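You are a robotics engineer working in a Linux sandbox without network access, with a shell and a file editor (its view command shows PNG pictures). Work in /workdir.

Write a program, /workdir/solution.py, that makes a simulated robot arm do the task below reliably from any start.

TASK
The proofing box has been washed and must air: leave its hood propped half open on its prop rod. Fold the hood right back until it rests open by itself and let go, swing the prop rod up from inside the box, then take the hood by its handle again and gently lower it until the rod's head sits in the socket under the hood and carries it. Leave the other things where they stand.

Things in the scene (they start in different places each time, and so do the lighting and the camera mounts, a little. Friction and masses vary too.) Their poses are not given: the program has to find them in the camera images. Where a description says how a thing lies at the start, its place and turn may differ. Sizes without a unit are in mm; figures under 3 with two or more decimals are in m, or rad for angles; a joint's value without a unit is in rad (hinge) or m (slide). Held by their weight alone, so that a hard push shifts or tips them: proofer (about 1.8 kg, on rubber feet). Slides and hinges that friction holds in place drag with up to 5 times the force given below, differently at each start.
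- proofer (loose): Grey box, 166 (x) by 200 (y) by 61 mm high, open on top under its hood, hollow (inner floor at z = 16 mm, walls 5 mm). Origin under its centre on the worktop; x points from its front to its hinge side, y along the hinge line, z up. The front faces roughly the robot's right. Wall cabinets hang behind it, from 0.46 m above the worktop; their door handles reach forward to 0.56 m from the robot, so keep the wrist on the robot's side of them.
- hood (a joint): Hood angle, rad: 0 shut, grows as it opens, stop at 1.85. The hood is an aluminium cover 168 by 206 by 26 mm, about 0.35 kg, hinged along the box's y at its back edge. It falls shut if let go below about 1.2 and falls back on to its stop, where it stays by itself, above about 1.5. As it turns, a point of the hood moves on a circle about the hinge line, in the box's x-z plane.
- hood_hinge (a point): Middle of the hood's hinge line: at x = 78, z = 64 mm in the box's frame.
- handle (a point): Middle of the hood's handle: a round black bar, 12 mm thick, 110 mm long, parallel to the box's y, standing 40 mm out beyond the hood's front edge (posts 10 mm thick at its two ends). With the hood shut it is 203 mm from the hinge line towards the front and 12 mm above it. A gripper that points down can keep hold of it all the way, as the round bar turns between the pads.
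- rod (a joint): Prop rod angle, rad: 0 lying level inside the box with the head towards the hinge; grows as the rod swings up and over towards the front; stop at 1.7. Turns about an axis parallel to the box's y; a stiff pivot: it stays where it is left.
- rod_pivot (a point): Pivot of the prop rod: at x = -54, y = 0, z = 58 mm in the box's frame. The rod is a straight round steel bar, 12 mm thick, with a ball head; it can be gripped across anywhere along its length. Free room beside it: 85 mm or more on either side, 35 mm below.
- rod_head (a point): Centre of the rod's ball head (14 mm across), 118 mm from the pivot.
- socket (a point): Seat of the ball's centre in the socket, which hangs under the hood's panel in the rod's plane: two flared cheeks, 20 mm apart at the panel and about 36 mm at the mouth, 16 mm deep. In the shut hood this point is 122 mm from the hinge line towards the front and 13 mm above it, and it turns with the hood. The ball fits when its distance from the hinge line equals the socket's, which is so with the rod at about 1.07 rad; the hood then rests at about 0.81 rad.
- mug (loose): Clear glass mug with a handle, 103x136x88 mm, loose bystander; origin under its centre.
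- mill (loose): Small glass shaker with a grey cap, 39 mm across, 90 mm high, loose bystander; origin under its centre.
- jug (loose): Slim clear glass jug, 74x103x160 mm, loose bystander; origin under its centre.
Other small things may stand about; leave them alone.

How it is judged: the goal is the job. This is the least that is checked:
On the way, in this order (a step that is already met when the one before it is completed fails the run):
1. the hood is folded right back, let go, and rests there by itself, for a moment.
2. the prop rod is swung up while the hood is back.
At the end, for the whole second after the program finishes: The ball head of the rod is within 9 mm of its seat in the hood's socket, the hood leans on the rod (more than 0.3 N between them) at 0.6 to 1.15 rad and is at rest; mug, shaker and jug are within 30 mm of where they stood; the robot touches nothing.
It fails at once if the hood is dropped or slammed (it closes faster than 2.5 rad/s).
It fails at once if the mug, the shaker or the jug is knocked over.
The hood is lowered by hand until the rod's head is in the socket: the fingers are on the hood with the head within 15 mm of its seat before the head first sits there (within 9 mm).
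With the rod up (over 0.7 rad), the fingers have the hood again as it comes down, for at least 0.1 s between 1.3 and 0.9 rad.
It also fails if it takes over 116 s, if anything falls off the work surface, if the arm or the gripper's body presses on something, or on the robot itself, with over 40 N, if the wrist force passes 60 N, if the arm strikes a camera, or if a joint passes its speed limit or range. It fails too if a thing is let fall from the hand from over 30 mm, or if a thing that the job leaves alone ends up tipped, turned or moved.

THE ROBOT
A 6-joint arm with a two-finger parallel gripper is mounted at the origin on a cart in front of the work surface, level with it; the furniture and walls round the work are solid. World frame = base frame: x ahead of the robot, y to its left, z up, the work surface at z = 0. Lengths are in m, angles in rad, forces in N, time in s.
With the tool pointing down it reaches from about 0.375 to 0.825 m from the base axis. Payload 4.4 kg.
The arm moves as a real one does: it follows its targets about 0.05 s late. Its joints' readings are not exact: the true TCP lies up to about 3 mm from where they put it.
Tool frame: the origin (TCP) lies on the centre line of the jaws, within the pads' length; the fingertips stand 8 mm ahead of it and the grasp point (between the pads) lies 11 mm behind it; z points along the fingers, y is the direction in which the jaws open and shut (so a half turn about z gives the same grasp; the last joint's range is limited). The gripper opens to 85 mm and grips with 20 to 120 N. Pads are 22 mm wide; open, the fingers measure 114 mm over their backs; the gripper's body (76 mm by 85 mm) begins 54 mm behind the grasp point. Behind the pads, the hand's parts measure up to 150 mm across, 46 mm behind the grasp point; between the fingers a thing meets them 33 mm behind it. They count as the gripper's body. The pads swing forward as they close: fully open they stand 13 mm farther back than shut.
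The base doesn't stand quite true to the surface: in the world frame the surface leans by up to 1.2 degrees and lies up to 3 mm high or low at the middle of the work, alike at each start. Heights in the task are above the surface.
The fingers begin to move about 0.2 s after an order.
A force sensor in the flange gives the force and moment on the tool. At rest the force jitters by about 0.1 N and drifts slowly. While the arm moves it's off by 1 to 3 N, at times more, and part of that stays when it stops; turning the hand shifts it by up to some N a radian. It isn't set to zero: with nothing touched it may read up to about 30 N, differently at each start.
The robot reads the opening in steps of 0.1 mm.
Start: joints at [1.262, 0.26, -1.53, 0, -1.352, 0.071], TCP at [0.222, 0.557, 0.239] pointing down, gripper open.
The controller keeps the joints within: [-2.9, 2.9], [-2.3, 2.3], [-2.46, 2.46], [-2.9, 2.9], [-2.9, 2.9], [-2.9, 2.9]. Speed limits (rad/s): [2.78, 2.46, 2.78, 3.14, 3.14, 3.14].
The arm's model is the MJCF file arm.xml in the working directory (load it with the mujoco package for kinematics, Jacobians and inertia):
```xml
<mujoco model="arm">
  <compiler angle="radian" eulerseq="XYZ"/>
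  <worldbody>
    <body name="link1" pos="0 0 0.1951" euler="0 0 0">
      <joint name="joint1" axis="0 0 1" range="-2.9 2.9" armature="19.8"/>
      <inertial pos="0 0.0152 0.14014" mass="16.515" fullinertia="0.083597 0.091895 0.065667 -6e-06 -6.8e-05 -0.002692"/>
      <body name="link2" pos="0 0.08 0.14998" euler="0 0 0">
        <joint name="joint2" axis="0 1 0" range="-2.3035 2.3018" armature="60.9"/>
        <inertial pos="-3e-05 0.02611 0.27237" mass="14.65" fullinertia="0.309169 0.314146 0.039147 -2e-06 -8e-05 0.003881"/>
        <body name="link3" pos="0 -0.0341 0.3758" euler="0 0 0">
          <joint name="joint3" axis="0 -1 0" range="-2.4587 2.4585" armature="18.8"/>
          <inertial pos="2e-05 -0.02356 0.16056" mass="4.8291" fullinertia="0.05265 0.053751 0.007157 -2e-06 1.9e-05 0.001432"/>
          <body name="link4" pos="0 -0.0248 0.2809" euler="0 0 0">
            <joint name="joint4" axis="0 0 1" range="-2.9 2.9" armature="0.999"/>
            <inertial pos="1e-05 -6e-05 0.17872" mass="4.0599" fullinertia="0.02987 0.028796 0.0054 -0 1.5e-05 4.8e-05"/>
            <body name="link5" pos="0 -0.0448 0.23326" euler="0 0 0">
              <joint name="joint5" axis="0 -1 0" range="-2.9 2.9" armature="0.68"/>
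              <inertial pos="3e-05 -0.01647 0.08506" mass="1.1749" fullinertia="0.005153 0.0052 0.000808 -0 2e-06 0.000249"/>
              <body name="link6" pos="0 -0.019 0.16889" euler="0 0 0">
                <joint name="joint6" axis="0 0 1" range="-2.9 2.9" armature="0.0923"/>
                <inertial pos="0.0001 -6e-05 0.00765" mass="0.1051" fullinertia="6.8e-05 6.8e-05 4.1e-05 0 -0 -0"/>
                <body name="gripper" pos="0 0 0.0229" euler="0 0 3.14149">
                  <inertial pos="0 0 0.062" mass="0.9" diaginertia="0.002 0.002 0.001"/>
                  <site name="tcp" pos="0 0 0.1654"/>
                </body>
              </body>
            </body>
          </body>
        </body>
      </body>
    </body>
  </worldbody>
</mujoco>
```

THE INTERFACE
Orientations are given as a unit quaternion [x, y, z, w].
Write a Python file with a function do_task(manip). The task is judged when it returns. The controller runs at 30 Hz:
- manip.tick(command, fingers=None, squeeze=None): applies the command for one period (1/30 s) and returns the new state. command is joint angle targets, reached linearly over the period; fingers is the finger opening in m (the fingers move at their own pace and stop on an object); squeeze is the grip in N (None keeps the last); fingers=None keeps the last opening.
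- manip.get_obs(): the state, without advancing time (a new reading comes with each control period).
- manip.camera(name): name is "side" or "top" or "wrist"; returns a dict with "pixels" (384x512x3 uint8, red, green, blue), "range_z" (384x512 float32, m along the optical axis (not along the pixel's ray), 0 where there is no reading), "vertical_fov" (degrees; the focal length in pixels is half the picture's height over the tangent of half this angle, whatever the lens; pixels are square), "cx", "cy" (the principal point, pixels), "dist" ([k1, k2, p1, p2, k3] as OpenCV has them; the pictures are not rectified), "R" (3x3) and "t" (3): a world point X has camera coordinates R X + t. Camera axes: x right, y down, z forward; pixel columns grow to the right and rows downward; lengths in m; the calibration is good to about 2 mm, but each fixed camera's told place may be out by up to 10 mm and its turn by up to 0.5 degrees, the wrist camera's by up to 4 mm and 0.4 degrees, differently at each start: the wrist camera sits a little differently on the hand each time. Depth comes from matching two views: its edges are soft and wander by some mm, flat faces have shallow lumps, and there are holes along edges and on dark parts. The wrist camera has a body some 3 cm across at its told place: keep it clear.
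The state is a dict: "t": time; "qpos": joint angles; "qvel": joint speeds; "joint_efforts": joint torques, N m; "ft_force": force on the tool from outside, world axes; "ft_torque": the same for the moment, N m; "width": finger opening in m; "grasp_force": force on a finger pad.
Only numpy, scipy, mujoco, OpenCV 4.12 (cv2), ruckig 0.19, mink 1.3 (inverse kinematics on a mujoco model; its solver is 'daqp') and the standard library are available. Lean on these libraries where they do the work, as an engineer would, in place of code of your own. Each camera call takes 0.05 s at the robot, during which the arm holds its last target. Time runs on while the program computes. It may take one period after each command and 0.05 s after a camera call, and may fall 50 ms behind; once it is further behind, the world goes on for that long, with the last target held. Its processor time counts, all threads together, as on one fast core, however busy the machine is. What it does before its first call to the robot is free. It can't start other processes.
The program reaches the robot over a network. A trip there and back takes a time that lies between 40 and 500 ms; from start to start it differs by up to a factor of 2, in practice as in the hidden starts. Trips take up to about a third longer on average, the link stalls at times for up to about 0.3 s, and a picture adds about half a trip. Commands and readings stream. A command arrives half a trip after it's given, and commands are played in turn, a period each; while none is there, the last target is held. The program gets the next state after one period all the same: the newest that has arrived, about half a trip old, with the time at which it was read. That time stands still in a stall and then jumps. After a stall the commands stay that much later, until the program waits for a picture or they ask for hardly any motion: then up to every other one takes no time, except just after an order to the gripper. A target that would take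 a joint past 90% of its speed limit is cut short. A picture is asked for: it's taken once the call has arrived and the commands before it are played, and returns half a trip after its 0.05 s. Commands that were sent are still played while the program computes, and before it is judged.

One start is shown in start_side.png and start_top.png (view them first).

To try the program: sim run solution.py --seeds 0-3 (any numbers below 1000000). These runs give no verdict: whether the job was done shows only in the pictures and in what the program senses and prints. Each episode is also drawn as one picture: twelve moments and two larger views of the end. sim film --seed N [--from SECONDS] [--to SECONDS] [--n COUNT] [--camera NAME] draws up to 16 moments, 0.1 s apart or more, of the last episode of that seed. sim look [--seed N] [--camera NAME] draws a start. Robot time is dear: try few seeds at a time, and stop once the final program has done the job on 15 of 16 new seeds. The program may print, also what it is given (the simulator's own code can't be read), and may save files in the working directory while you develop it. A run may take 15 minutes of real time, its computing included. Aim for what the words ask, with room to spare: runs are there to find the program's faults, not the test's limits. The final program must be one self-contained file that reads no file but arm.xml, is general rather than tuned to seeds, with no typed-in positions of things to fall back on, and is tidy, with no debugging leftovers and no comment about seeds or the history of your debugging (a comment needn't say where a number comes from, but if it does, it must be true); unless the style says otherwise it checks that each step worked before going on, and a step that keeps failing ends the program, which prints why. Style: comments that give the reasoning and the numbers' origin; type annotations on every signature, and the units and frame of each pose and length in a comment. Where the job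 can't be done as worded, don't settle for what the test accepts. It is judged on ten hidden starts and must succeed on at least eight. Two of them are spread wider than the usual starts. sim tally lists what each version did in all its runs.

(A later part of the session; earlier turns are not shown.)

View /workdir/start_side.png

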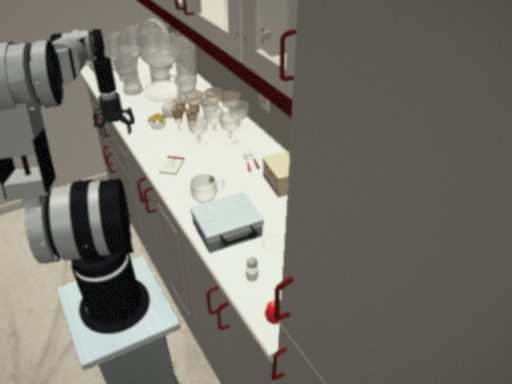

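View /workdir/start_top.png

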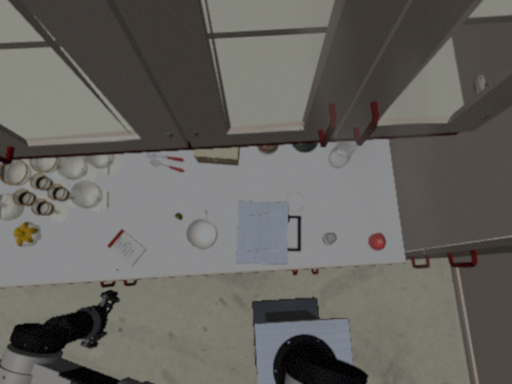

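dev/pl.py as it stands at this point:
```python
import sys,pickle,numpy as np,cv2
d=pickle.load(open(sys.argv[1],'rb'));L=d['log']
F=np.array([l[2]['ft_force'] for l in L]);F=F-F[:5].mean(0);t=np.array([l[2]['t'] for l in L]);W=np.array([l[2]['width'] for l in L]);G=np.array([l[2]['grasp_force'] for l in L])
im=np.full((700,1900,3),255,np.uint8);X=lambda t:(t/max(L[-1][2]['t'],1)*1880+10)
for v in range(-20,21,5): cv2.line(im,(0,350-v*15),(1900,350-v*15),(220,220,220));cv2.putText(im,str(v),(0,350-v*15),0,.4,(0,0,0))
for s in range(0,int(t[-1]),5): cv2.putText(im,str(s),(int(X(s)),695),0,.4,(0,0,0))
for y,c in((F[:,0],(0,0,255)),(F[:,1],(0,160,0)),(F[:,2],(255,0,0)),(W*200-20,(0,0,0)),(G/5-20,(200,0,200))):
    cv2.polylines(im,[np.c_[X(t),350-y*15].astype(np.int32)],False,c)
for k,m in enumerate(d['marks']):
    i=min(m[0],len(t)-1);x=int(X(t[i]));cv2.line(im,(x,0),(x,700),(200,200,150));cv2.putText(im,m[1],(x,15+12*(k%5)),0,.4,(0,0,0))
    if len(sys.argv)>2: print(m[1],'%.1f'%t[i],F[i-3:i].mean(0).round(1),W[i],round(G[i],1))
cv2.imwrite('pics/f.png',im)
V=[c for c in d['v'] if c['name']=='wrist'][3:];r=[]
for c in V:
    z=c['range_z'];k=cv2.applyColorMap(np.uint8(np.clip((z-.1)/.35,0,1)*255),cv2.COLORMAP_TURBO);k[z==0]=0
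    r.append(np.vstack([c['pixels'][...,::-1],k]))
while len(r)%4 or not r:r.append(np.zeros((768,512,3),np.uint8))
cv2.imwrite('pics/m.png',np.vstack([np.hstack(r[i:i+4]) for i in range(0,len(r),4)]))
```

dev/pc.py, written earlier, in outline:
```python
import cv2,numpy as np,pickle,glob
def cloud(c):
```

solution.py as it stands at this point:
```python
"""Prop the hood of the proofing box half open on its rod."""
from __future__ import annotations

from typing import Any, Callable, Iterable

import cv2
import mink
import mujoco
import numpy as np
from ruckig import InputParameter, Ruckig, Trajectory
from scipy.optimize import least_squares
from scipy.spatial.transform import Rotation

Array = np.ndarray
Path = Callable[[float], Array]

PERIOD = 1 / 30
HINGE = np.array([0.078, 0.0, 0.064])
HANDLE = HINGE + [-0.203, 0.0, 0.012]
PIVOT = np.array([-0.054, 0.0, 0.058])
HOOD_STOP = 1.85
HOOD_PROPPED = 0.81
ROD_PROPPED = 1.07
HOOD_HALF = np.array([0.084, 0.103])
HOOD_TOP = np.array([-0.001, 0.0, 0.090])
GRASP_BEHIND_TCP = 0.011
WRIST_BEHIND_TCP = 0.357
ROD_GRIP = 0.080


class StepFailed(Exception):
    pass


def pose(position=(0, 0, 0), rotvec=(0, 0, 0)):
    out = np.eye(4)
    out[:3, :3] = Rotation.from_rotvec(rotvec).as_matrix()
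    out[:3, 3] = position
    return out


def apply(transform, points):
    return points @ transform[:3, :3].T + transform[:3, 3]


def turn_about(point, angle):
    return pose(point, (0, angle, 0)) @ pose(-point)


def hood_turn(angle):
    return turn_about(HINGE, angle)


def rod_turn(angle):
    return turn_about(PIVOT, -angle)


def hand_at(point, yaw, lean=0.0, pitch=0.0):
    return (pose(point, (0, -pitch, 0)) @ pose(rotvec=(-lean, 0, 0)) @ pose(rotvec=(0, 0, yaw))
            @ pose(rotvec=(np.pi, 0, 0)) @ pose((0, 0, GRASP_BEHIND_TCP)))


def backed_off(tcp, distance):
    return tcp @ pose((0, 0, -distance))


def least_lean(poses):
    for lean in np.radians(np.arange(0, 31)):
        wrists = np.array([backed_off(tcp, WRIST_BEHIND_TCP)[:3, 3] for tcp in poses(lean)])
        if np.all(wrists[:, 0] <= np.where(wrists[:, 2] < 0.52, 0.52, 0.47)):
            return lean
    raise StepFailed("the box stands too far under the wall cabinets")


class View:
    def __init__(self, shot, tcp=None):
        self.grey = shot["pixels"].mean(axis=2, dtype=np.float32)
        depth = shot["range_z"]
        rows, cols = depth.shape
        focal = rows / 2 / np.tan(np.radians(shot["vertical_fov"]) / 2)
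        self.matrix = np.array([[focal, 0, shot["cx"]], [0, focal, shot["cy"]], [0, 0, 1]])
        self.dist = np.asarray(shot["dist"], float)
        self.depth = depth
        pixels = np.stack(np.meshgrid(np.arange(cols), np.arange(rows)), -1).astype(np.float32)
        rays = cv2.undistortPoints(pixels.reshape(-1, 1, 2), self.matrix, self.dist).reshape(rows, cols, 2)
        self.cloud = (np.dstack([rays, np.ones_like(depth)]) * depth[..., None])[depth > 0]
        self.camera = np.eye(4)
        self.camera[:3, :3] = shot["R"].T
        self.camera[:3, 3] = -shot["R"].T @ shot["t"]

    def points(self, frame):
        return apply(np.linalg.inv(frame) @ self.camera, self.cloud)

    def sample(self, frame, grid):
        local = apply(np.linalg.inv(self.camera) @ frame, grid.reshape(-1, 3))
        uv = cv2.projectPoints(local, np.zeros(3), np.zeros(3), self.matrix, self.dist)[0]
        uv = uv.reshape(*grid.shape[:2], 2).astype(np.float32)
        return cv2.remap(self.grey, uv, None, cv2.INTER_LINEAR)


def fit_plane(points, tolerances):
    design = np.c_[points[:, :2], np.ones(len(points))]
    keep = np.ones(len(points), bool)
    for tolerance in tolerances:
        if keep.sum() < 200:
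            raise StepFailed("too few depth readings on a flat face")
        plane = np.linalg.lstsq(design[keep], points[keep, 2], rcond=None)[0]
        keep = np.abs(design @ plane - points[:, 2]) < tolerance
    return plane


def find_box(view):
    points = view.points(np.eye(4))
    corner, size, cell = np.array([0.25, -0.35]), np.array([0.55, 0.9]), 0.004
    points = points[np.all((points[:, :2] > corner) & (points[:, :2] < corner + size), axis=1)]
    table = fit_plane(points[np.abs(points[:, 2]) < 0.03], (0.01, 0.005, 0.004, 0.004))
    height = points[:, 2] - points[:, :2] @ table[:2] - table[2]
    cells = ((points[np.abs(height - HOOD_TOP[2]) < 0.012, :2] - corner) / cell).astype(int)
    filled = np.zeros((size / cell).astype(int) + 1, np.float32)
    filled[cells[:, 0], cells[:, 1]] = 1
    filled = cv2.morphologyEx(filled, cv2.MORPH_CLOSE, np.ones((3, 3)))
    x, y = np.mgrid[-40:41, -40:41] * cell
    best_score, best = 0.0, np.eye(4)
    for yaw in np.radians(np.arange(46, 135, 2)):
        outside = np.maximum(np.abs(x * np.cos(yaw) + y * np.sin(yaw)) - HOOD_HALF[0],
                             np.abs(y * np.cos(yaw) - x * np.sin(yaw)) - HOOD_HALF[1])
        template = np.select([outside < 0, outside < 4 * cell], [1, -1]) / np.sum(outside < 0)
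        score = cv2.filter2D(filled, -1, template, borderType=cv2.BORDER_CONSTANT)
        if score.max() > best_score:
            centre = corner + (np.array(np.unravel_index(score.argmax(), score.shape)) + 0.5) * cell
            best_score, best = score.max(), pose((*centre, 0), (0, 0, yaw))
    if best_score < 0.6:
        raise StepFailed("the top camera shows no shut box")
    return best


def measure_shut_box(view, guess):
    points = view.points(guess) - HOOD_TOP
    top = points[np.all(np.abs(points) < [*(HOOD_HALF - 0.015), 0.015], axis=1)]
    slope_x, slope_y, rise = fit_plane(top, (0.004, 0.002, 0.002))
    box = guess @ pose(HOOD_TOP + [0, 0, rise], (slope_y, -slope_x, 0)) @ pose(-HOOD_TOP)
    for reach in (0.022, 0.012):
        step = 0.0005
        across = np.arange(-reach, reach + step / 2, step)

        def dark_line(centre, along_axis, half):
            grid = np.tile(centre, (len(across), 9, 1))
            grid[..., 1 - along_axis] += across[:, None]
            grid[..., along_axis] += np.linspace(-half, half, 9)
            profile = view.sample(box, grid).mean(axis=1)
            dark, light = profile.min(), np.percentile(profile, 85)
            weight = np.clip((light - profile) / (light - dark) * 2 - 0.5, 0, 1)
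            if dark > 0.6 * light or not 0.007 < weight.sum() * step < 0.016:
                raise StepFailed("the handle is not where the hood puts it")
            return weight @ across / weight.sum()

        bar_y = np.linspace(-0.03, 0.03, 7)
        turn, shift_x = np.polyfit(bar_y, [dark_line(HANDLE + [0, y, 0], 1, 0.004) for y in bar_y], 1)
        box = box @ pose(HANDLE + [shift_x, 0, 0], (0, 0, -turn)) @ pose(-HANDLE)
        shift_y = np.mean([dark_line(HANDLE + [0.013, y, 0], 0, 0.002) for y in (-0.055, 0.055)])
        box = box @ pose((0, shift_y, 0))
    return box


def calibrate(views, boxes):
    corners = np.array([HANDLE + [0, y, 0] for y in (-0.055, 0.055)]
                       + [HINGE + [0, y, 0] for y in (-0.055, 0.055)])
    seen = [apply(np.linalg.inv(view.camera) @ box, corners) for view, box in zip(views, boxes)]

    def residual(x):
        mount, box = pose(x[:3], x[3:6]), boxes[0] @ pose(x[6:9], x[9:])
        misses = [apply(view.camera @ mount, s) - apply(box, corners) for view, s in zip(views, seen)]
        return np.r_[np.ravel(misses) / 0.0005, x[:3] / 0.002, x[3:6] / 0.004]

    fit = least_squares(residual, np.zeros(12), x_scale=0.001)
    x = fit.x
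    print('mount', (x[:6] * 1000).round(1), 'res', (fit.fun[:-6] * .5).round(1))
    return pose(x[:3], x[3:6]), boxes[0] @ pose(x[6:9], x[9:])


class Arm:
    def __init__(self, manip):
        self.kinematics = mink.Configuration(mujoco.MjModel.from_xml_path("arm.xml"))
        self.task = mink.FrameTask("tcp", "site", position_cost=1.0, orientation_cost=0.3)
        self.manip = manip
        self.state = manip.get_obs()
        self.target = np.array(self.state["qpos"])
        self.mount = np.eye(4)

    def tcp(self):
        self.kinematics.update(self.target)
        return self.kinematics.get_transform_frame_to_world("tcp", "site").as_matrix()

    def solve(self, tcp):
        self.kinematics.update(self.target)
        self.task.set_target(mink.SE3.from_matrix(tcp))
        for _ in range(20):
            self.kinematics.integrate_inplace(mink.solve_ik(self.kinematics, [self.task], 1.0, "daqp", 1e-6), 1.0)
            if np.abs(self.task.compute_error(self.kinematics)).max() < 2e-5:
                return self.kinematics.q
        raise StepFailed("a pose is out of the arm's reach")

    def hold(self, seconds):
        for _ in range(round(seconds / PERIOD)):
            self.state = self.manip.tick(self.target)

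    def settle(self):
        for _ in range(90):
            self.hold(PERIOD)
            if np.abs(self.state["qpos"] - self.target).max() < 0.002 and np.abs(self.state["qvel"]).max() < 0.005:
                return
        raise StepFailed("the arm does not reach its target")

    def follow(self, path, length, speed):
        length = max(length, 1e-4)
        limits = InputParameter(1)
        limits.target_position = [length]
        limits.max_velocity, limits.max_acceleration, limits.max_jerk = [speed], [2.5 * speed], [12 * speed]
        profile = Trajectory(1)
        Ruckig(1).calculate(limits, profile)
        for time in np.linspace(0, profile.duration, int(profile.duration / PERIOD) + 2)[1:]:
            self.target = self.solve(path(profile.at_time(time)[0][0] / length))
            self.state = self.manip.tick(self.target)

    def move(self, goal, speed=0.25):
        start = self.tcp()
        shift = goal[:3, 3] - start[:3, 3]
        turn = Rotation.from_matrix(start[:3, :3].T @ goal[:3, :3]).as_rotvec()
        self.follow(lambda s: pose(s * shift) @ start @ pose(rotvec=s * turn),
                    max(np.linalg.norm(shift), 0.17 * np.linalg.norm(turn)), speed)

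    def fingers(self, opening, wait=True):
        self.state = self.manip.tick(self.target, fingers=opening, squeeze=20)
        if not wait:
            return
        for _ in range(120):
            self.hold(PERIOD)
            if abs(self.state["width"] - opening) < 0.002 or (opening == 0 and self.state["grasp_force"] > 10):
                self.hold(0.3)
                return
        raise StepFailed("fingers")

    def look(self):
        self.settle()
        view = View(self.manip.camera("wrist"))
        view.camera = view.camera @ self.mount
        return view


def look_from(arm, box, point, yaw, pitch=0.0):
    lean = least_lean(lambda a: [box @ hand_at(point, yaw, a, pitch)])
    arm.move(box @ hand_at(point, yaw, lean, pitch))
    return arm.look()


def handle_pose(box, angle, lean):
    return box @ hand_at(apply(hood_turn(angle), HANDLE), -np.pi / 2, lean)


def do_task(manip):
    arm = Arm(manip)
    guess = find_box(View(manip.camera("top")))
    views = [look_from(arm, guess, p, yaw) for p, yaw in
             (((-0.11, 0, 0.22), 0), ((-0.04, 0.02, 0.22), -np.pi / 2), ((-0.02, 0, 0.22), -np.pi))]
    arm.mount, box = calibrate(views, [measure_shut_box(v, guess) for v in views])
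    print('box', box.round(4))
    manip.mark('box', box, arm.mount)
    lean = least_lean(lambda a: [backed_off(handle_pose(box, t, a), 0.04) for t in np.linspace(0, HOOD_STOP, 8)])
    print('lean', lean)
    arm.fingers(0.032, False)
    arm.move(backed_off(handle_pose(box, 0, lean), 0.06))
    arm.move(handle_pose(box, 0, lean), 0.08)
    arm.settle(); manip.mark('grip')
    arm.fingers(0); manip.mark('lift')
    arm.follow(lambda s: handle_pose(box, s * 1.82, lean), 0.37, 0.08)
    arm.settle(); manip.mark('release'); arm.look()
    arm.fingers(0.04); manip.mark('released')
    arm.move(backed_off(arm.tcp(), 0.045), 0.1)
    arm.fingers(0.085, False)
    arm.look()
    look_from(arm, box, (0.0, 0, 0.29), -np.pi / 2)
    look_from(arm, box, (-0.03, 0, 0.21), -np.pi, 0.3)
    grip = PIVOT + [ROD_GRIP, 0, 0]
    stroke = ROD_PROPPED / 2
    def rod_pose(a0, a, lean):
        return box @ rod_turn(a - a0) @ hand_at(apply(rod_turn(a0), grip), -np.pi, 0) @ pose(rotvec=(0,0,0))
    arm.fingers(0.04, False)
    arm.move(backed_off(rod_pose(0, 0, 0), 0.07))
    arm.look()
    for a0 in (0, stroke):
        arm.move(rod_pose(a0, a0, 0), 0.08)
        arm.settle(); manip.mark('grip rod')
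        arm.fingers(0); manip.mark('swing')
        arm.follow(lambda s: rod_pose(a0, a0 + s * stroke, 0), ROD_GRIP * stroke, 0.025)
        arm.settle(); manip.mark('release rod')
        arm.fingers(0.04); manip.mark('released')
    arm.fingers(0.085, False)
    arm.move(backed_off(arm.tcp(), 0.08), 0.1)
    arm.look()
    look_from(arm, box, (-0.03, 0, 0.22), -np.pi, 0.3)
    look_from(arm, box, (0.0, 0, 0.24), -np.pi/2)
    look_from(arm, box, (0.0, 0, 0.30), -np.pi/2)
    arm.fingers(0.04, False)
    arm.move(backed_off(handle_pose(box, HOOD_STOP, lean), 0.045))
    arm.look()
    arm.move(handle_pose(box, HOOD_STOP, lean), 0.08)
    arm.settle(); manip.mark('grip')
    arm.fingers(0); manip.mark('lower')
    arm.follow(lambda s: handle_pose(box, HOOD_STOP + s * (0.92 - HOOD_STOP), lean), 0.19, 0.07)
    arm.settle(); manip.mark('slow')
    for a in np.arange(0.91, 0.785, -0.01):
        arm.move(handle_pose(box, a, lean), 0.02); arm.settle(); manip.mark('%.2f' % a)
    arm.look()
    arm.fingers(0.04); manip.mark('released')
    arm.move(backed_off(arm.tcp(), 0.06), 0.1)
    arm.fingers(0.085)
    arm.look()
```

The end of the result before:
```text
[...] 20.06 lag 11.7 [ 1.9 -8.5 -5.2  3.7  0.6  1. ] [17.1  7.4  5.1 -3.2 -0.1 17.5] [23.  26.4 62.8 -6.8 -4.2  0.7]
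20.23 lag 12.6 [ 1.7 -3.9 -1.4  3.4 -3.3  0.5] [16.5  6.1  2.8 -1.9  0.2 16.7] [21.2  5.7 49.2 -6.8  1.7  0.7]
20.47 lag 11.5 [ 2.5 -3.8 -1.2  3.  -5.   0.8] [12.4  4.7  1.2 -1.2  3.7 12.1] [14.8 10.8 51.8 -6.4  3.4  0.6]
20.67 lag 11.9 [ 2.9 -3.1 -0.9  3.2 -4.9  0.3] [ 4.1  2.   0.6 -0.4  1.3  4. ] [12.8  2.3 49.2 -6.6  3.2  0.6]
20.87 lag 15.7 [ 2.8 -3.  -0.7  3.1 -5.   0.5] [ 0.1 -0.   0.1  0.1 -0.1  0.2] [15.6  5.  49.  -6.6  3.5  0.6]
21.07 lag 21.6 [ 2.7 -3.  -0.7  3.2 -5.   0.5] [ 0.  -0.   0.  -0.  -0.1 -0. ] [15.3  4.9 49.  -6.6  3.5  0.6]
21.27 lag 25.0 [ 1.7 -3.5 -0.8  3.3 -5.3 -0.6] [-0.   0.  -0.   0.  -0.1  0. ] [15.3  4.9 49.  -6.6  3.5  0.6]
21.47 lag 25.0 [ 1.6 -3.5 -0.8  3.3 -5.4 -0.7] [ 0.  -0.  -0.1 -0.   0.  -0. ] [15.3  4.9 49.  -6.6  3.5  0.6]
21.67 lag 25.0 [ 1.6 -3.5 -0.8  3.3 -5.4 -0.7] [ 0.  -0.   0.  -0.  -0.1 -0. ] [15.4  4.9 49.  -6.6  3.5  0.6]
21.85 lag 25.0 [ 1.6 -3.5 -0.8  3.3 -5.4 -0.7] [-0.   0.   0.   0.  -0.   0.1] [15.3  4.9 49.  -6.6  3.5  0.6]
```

```bash
cd /workdir; python - <<'E'
s=open('solution.py').read()
a=s.index("    def settle(self):");b=s.index("    def follow(")
s=s[:a]+'''    def settle(self, tolerance=0.01):
        still = 0
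        for tick in range(120):
            self.hold(PERIOD)
            allowed = tolerance if tick < 50 else 0.02
            near = np.abs(self.state["qpos"] - self.target).max() < allowed
            still = still + 1 if near and np.abs(self.state["qvel"]).max() < 0.01 else 0
            if still >= 3:
                return
        raise StepFailed("the arm does not reach its target")

'''+s[b:]
s=s.replace('''def handle_pose(box, angle, lean):
    return box @ hand_at(apply(hood_turn(angle), HANDLE), -np.pi / 2, lean)''','''def handle_pose(box, angle, lean, rise=0.0):
    return box @ hand_at(apply(hood_turn(angle), HANDLE) + [0, 0, rise], -np.pi / 2, lean)''')
a=s.index("    arm.move(handle_pose(box, 0, lean), 0.08)");b=s.index("    arm.fingers(0.04); manip.mark('released')\n    arm.move(backed_off(arm.tcp(), 0.045)")
s=s[:a]+'''    arm.move(handle_pose(box, 0, lean, -0.004), 0.08)
    arm.settle(0.0015); manip.mark('grip')
    arm.fingers(0); manip.mark('lift')
    arm.follow(lambda s: handle_pose(box, s * 1.05, lean, -0.004 + 0.0055 * 1.05 * s), 0.21, 0.04)
    arm.settle(); manip.mark('loosen'); arm.fingers(0.018)
    arm.follow(lambda s: handle_pose(box, 1.05 + s * 0.8, lean, -0.004 + 0.0055 * 1.05), 0.16, 0.06)
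    arm.settle(); manip.mark('release'); arm.look()
'''+s[b:]
s=s.replace("arm.settle(); manip.mark('grip rod')","arm.settle(0.0015); manip.mark('grip rod')").replace("ROD_GRIP * stroke, 0.025","ROD_GRIP * stroke, 0.015")
a=s.index("    arm.move(handle_pose(box, HOOD_STOP, lean), 0.08)")
s=s[:a]+'''    arm.move(handle_pose(box, HOOD_STOP - 0.015, lean), 0.08)
    arm.settle(0.0015); manip.mark('grip')
    arm.fingers(0); manip.mark('lower')
    arm.follow(lambda s: handle_pose(box, HOOD_STOP - 0.015 + s * (0.85 - HOOD_STOP + 0.015), lean), 0.2, 0.04)
    arm.settle(); manip.mark('slow'); arm.look()
    for s in np.linspace(0, 1, 60):
        arm.target = arm.solve(handle_pose(box, 0.85 - 0.05 * s, lean))
        arm.fingers(0.011 + 0.017 * s, False)
    arm.look()
    arm.fingers(0.04); manip.mark('released')
    arm.move(backed_off(arm.tcp(), 0.06), 0.1)
    arm.fingers(0.085)
    arm.look()
'''
open('solution.py','w').write(s)
E
cat solution.py dev/wrap.txt > dev/run.py; sim run dev/run.py --seeds 1; python dev/pl.py $(ls -t data/r_* | head -1) v
```

View /workdir/pics/m.png

View /workdir/pics/f.png

```text
seed 1: stopped at 54.83 s: the arm or the gripper's body pressed on something with over 40 N (arm wrist1 on wall_cab_right_c13) (54.83 s)
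  peaks (forces smoothed over 0.04 s; joint_speed as a share of its limit): {'wrist_N': 18.68, 'joint_speed': 0.55}
  printed:
    mount [ 2.5 -1.9 -0.5  2.3  2.7  0.7] res [-0.1 -0.2  0.3 -0.1 -0.1  0.3  0.1 -0.1  0.2  0.1 -0.   0.1  0.   0.1
     -0.1  0.   0.1 -0.1  0.1  0.1 -0.   0.1  0.1 -0.   0.   0.1 -0.2  0.1
     -0.1 -0.2 -0.2  0.  -0.1 -0.2 -0.1 -0.1]
    box [[-0.1969 -0.9804  0.0043  0.4788]
     [ 0.9803 -0.197  -0.0163  0.0822]
     [ 0.0168  0.001   0.9999  0.0015]
     [ 0.      0.      0.      1.    ]]
    lean 0.08726646259971647
    saved data/r_0.1579_0.5689.pkl t 54.675
seed 1 drawn, picture: /workdir/pics/film_7_1.png
1 run
box 10.4 [-8.7  6.  -0.2] 0.085375 0.0
grip 13.9 [-5.  -0.4 -0.5] 0.032 0.0
lift 14.8 [-4.5  0.6  1.4] 0.011125 21.0
loosen 21.1 [-2.7 -7.8  8.9] 0.011125 20.2
release 25.7 [-5.2 -0.5 -0.7] 0.018000000000000002 0.2
released 27.3 [-4.8 -0.8 -0.4] 0.04 0.0
grip rod 38.9 [-7.9  6.2  0.1] 0.04 0.0
swing 40.1 [-14.7   5.   -0.9] 0.011375 23.3
release rod 44.0 [-10.5  11.2   1.5] 0.011375 21.8
released 45.0 [-7.4  3.4  0.4] 0.04 0.0
grip rod 48.0 [-7.7  6.   0.3] 0.04 0.0
swing 49.0 [-7.1  7.3  2.4] 0.01125 24.5
release rod 52.8 [-1.1 12.5 11.9] 0.01125 25.1
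released 53.8 [-7.9  3.7  0.9] 0.04 0.0
```

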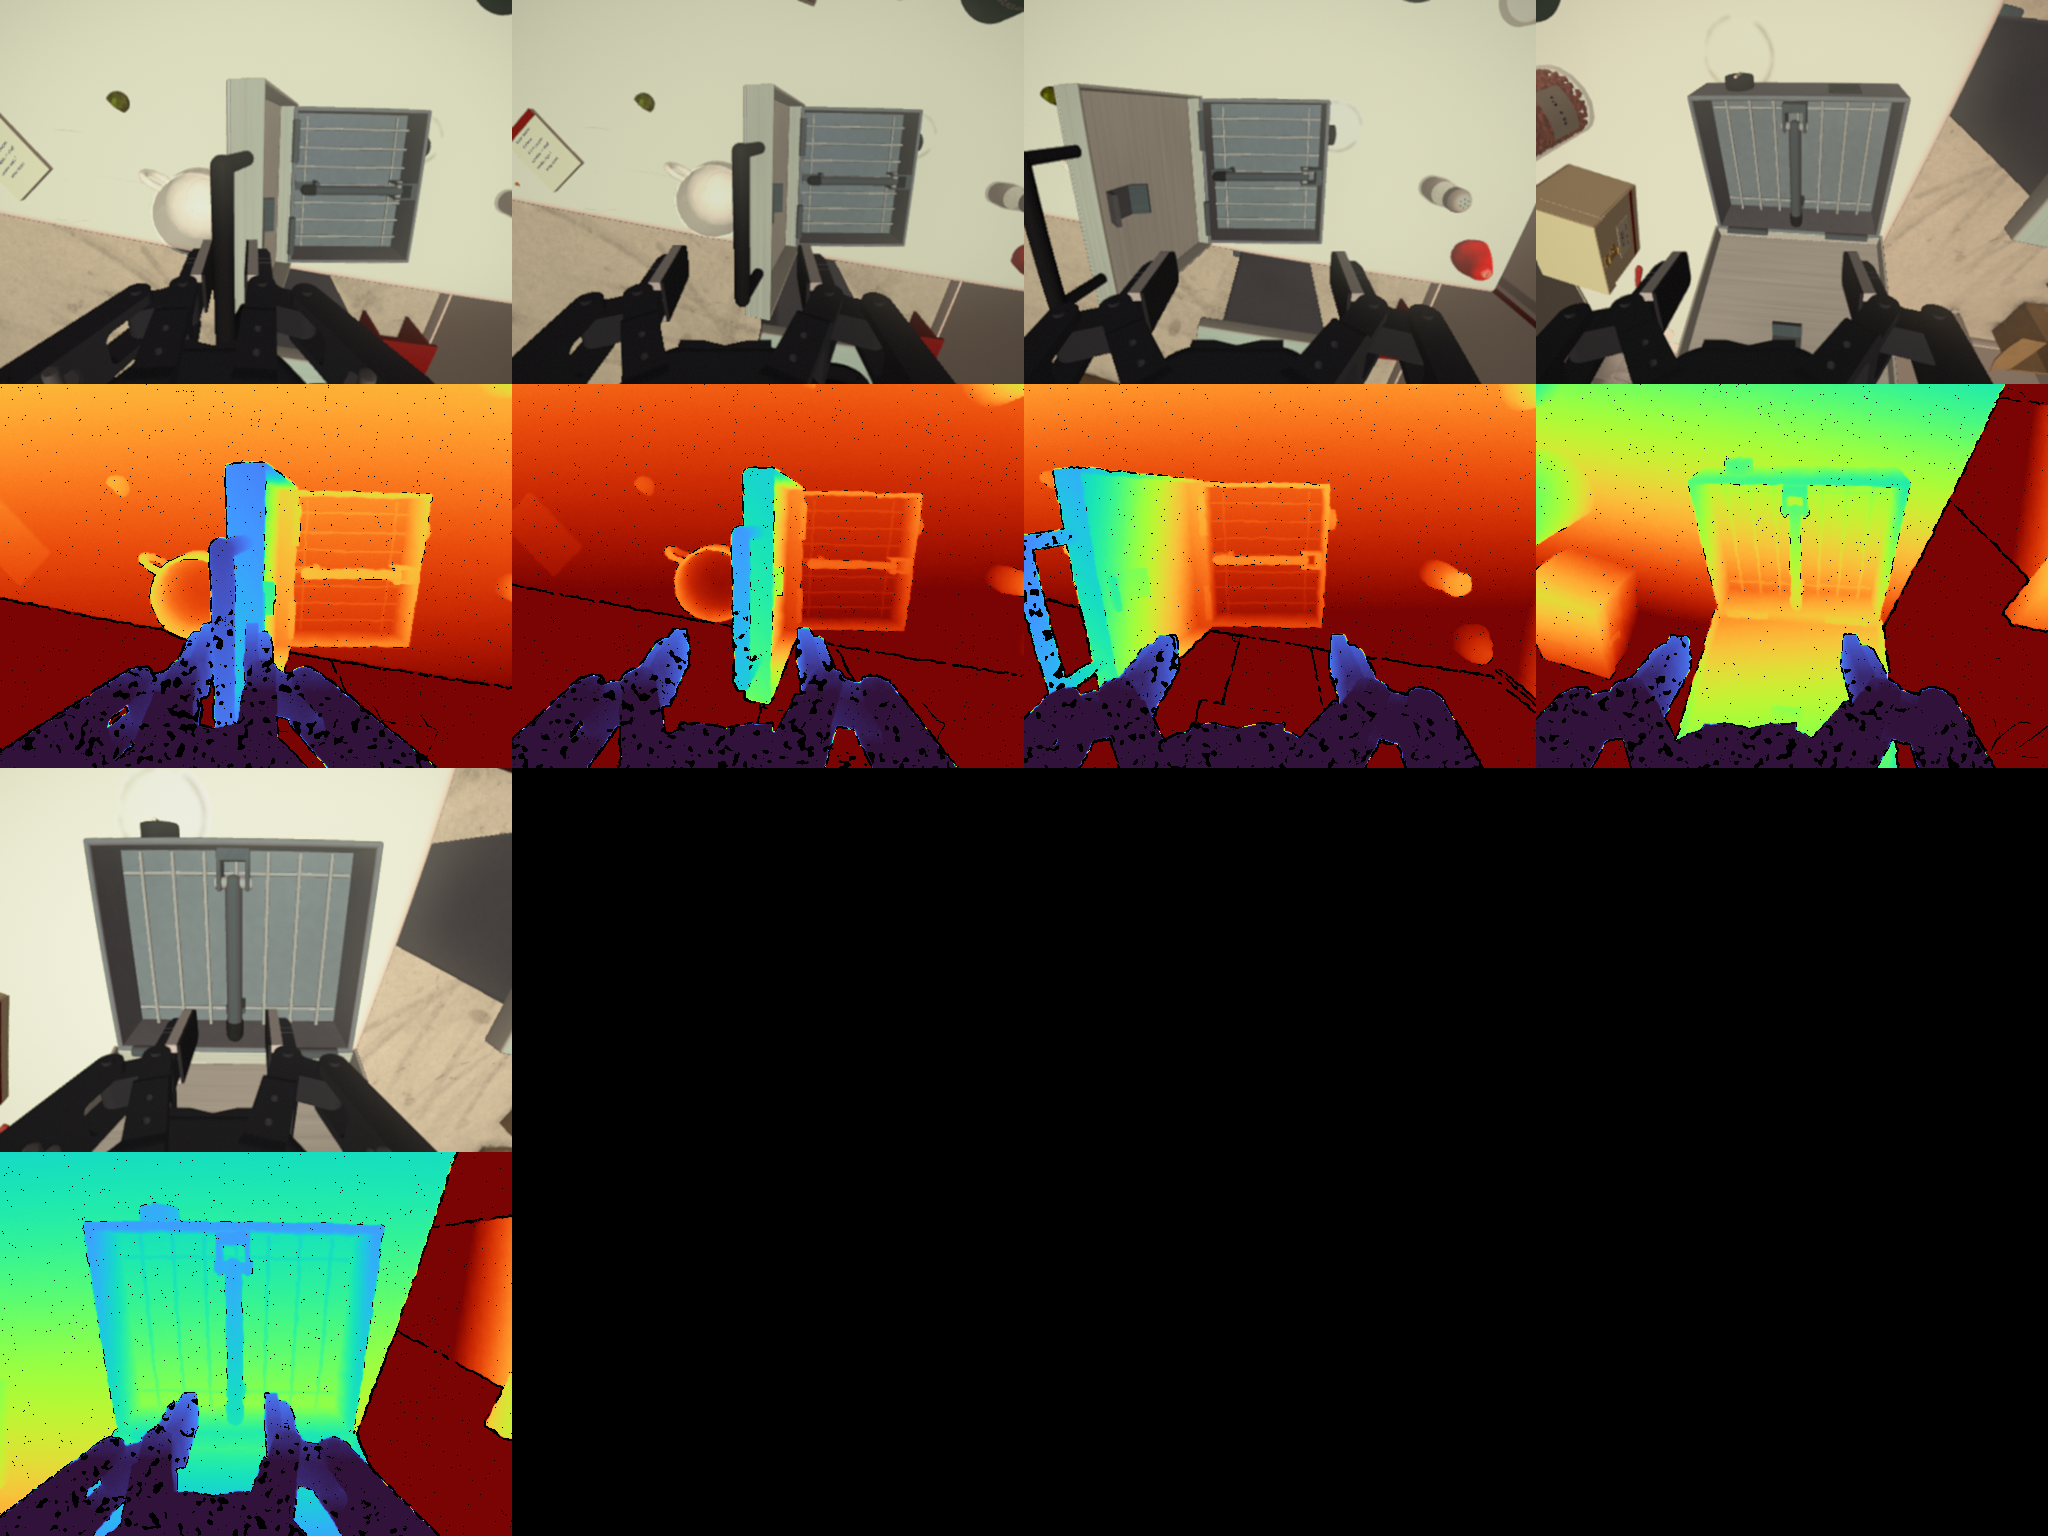

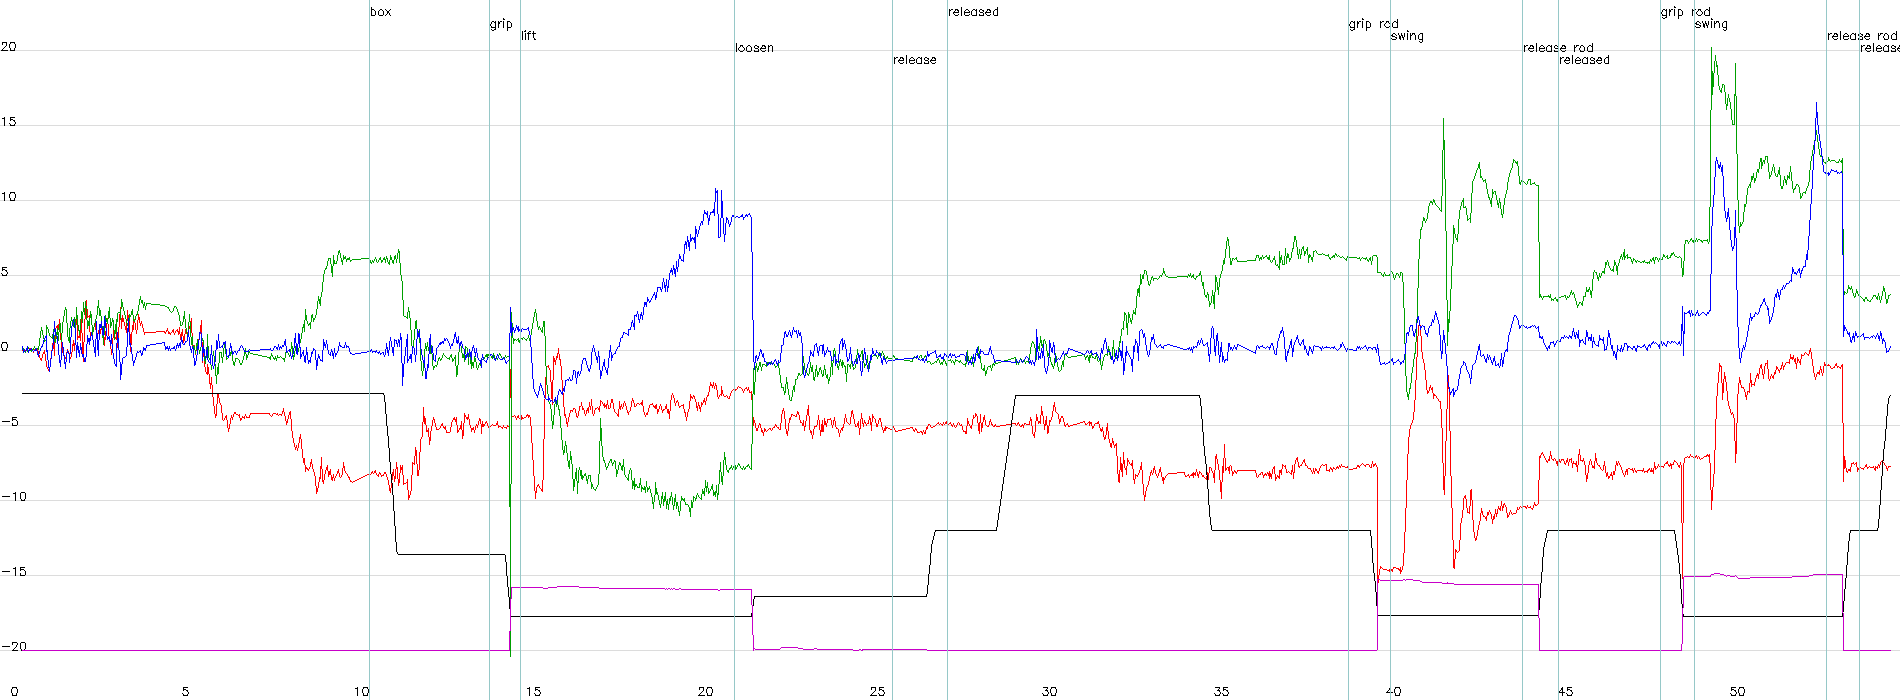

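```bash
cd /workdir; cat > dev/w.py <<'E'
import sys,pickle;sys.path.insert(0,'.');sys.path.insert(0,'dev')
from solution import *
np.set_printoptions(precision=3,suppress=True,linewidth=160)
d=pickle.load(open(sys.argv[1],'rb'));L=d['log'];box=d['marks'][0][2];mount=d['marks'][0][3]
m=mujoco.MjModel.from_xml_path('arm.xml');D=mujoco.MjData(m)
for q in [l[2]['qpos'] for l in L[-12::3]]+[l[0] for l in L[-12::3]]:
    D.qpos[:]=q;mujoco.mj_forward(m,D);print(q,'l5',D.xpos[5],'axis',D.xmat[5].reshape(3,3)[:,1],'tcp',D.site_xpos[0])
from pc import plot
ims=[]
for c in d['v'][5:]:
    v=View(c);v.camera=v.camera@mount;P=v.points(box);C=c['pixels'][c['range_z']>0]
    k=abs(P[:,1])<.004;k2=(abs(P[:,1]-.05)<.004);C2=C.copy();C2[k]=(255,0,0);C2[k2]=(0,0,255)
    k3=(P[:,2]>.05)&(P[:,2]<.07)
    ims.append(np.vstack([plot(P[k|k2],C2[k|k2],(0,2),((-.11,.17),(-.01,.28)),1800),plot(P[k3],C[k3]//2,(0,1),((-.11,.17),(-.12,.12)),1800)]))
cv2.imwrite('pics/m.png',np.hstack(ims))
E
python dev/w.py data/r_0.1579_0.5689.pkl
```

View /workdir/pics/m.png

View /workdir/pics/film_7_1.png

```text
[-0.151  0.267 -1.823  0.536 -1.302  1.01 ] l5 [ 0.525 -0.098  0.432] axis [0.38  0.812 0.443] tcp [0.481 0.07  0.12 ]
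[-0.152  0.267 -1.821  0.536 -1.305  1.01 ] l5 [ 0.526 -0.098  0.433] axis [0.38  0.812 0.444] tcp [0.481 0.07  0.121]
[-0.155  0.267 -1.818  0.536 -1.312  1.01 ] l5 [ 0.527 -0.1    0.435] axis [0.381 0.811 0.444] tcp [0.481 0.069 0.123]
[-0.161  0.265 -1.812  0.536 -1.324  1.01 ] l5 [ 0.527 -0.104  0.438] axis [0.383 0.809 0.446] tcp [0.481 0.067 0.127]
[-0.165  0.255 -1.807  0.528 -1.332  1.014] l5 [ 0.527 -0.106  0.446] axis [0.377 0.813 0.444] tcp [0.483 0.062 0.134]
[-0.174  0.248 -1.798  0.524 -1.349  1.015] l5 [ 0.528 -0.111  0.454] axis [0.375 0.813 0.445] tcp [0.484 0.057 0.142]
[-0.182  0.242 -1.787  0.52  -1.368  1.017] l5 [ 0.529 -0.116  0.463] axis [0.373 0.814 0.445] tcp [0.485 0.052 0.15 ]
[-0.191  0.236 -1.776  0.516 -1.387  1.019] l5 [ 0.53  -0.121  0.471] axis [0.372 0.814 0.446] tcp [0.486 0.047 0.158]
```

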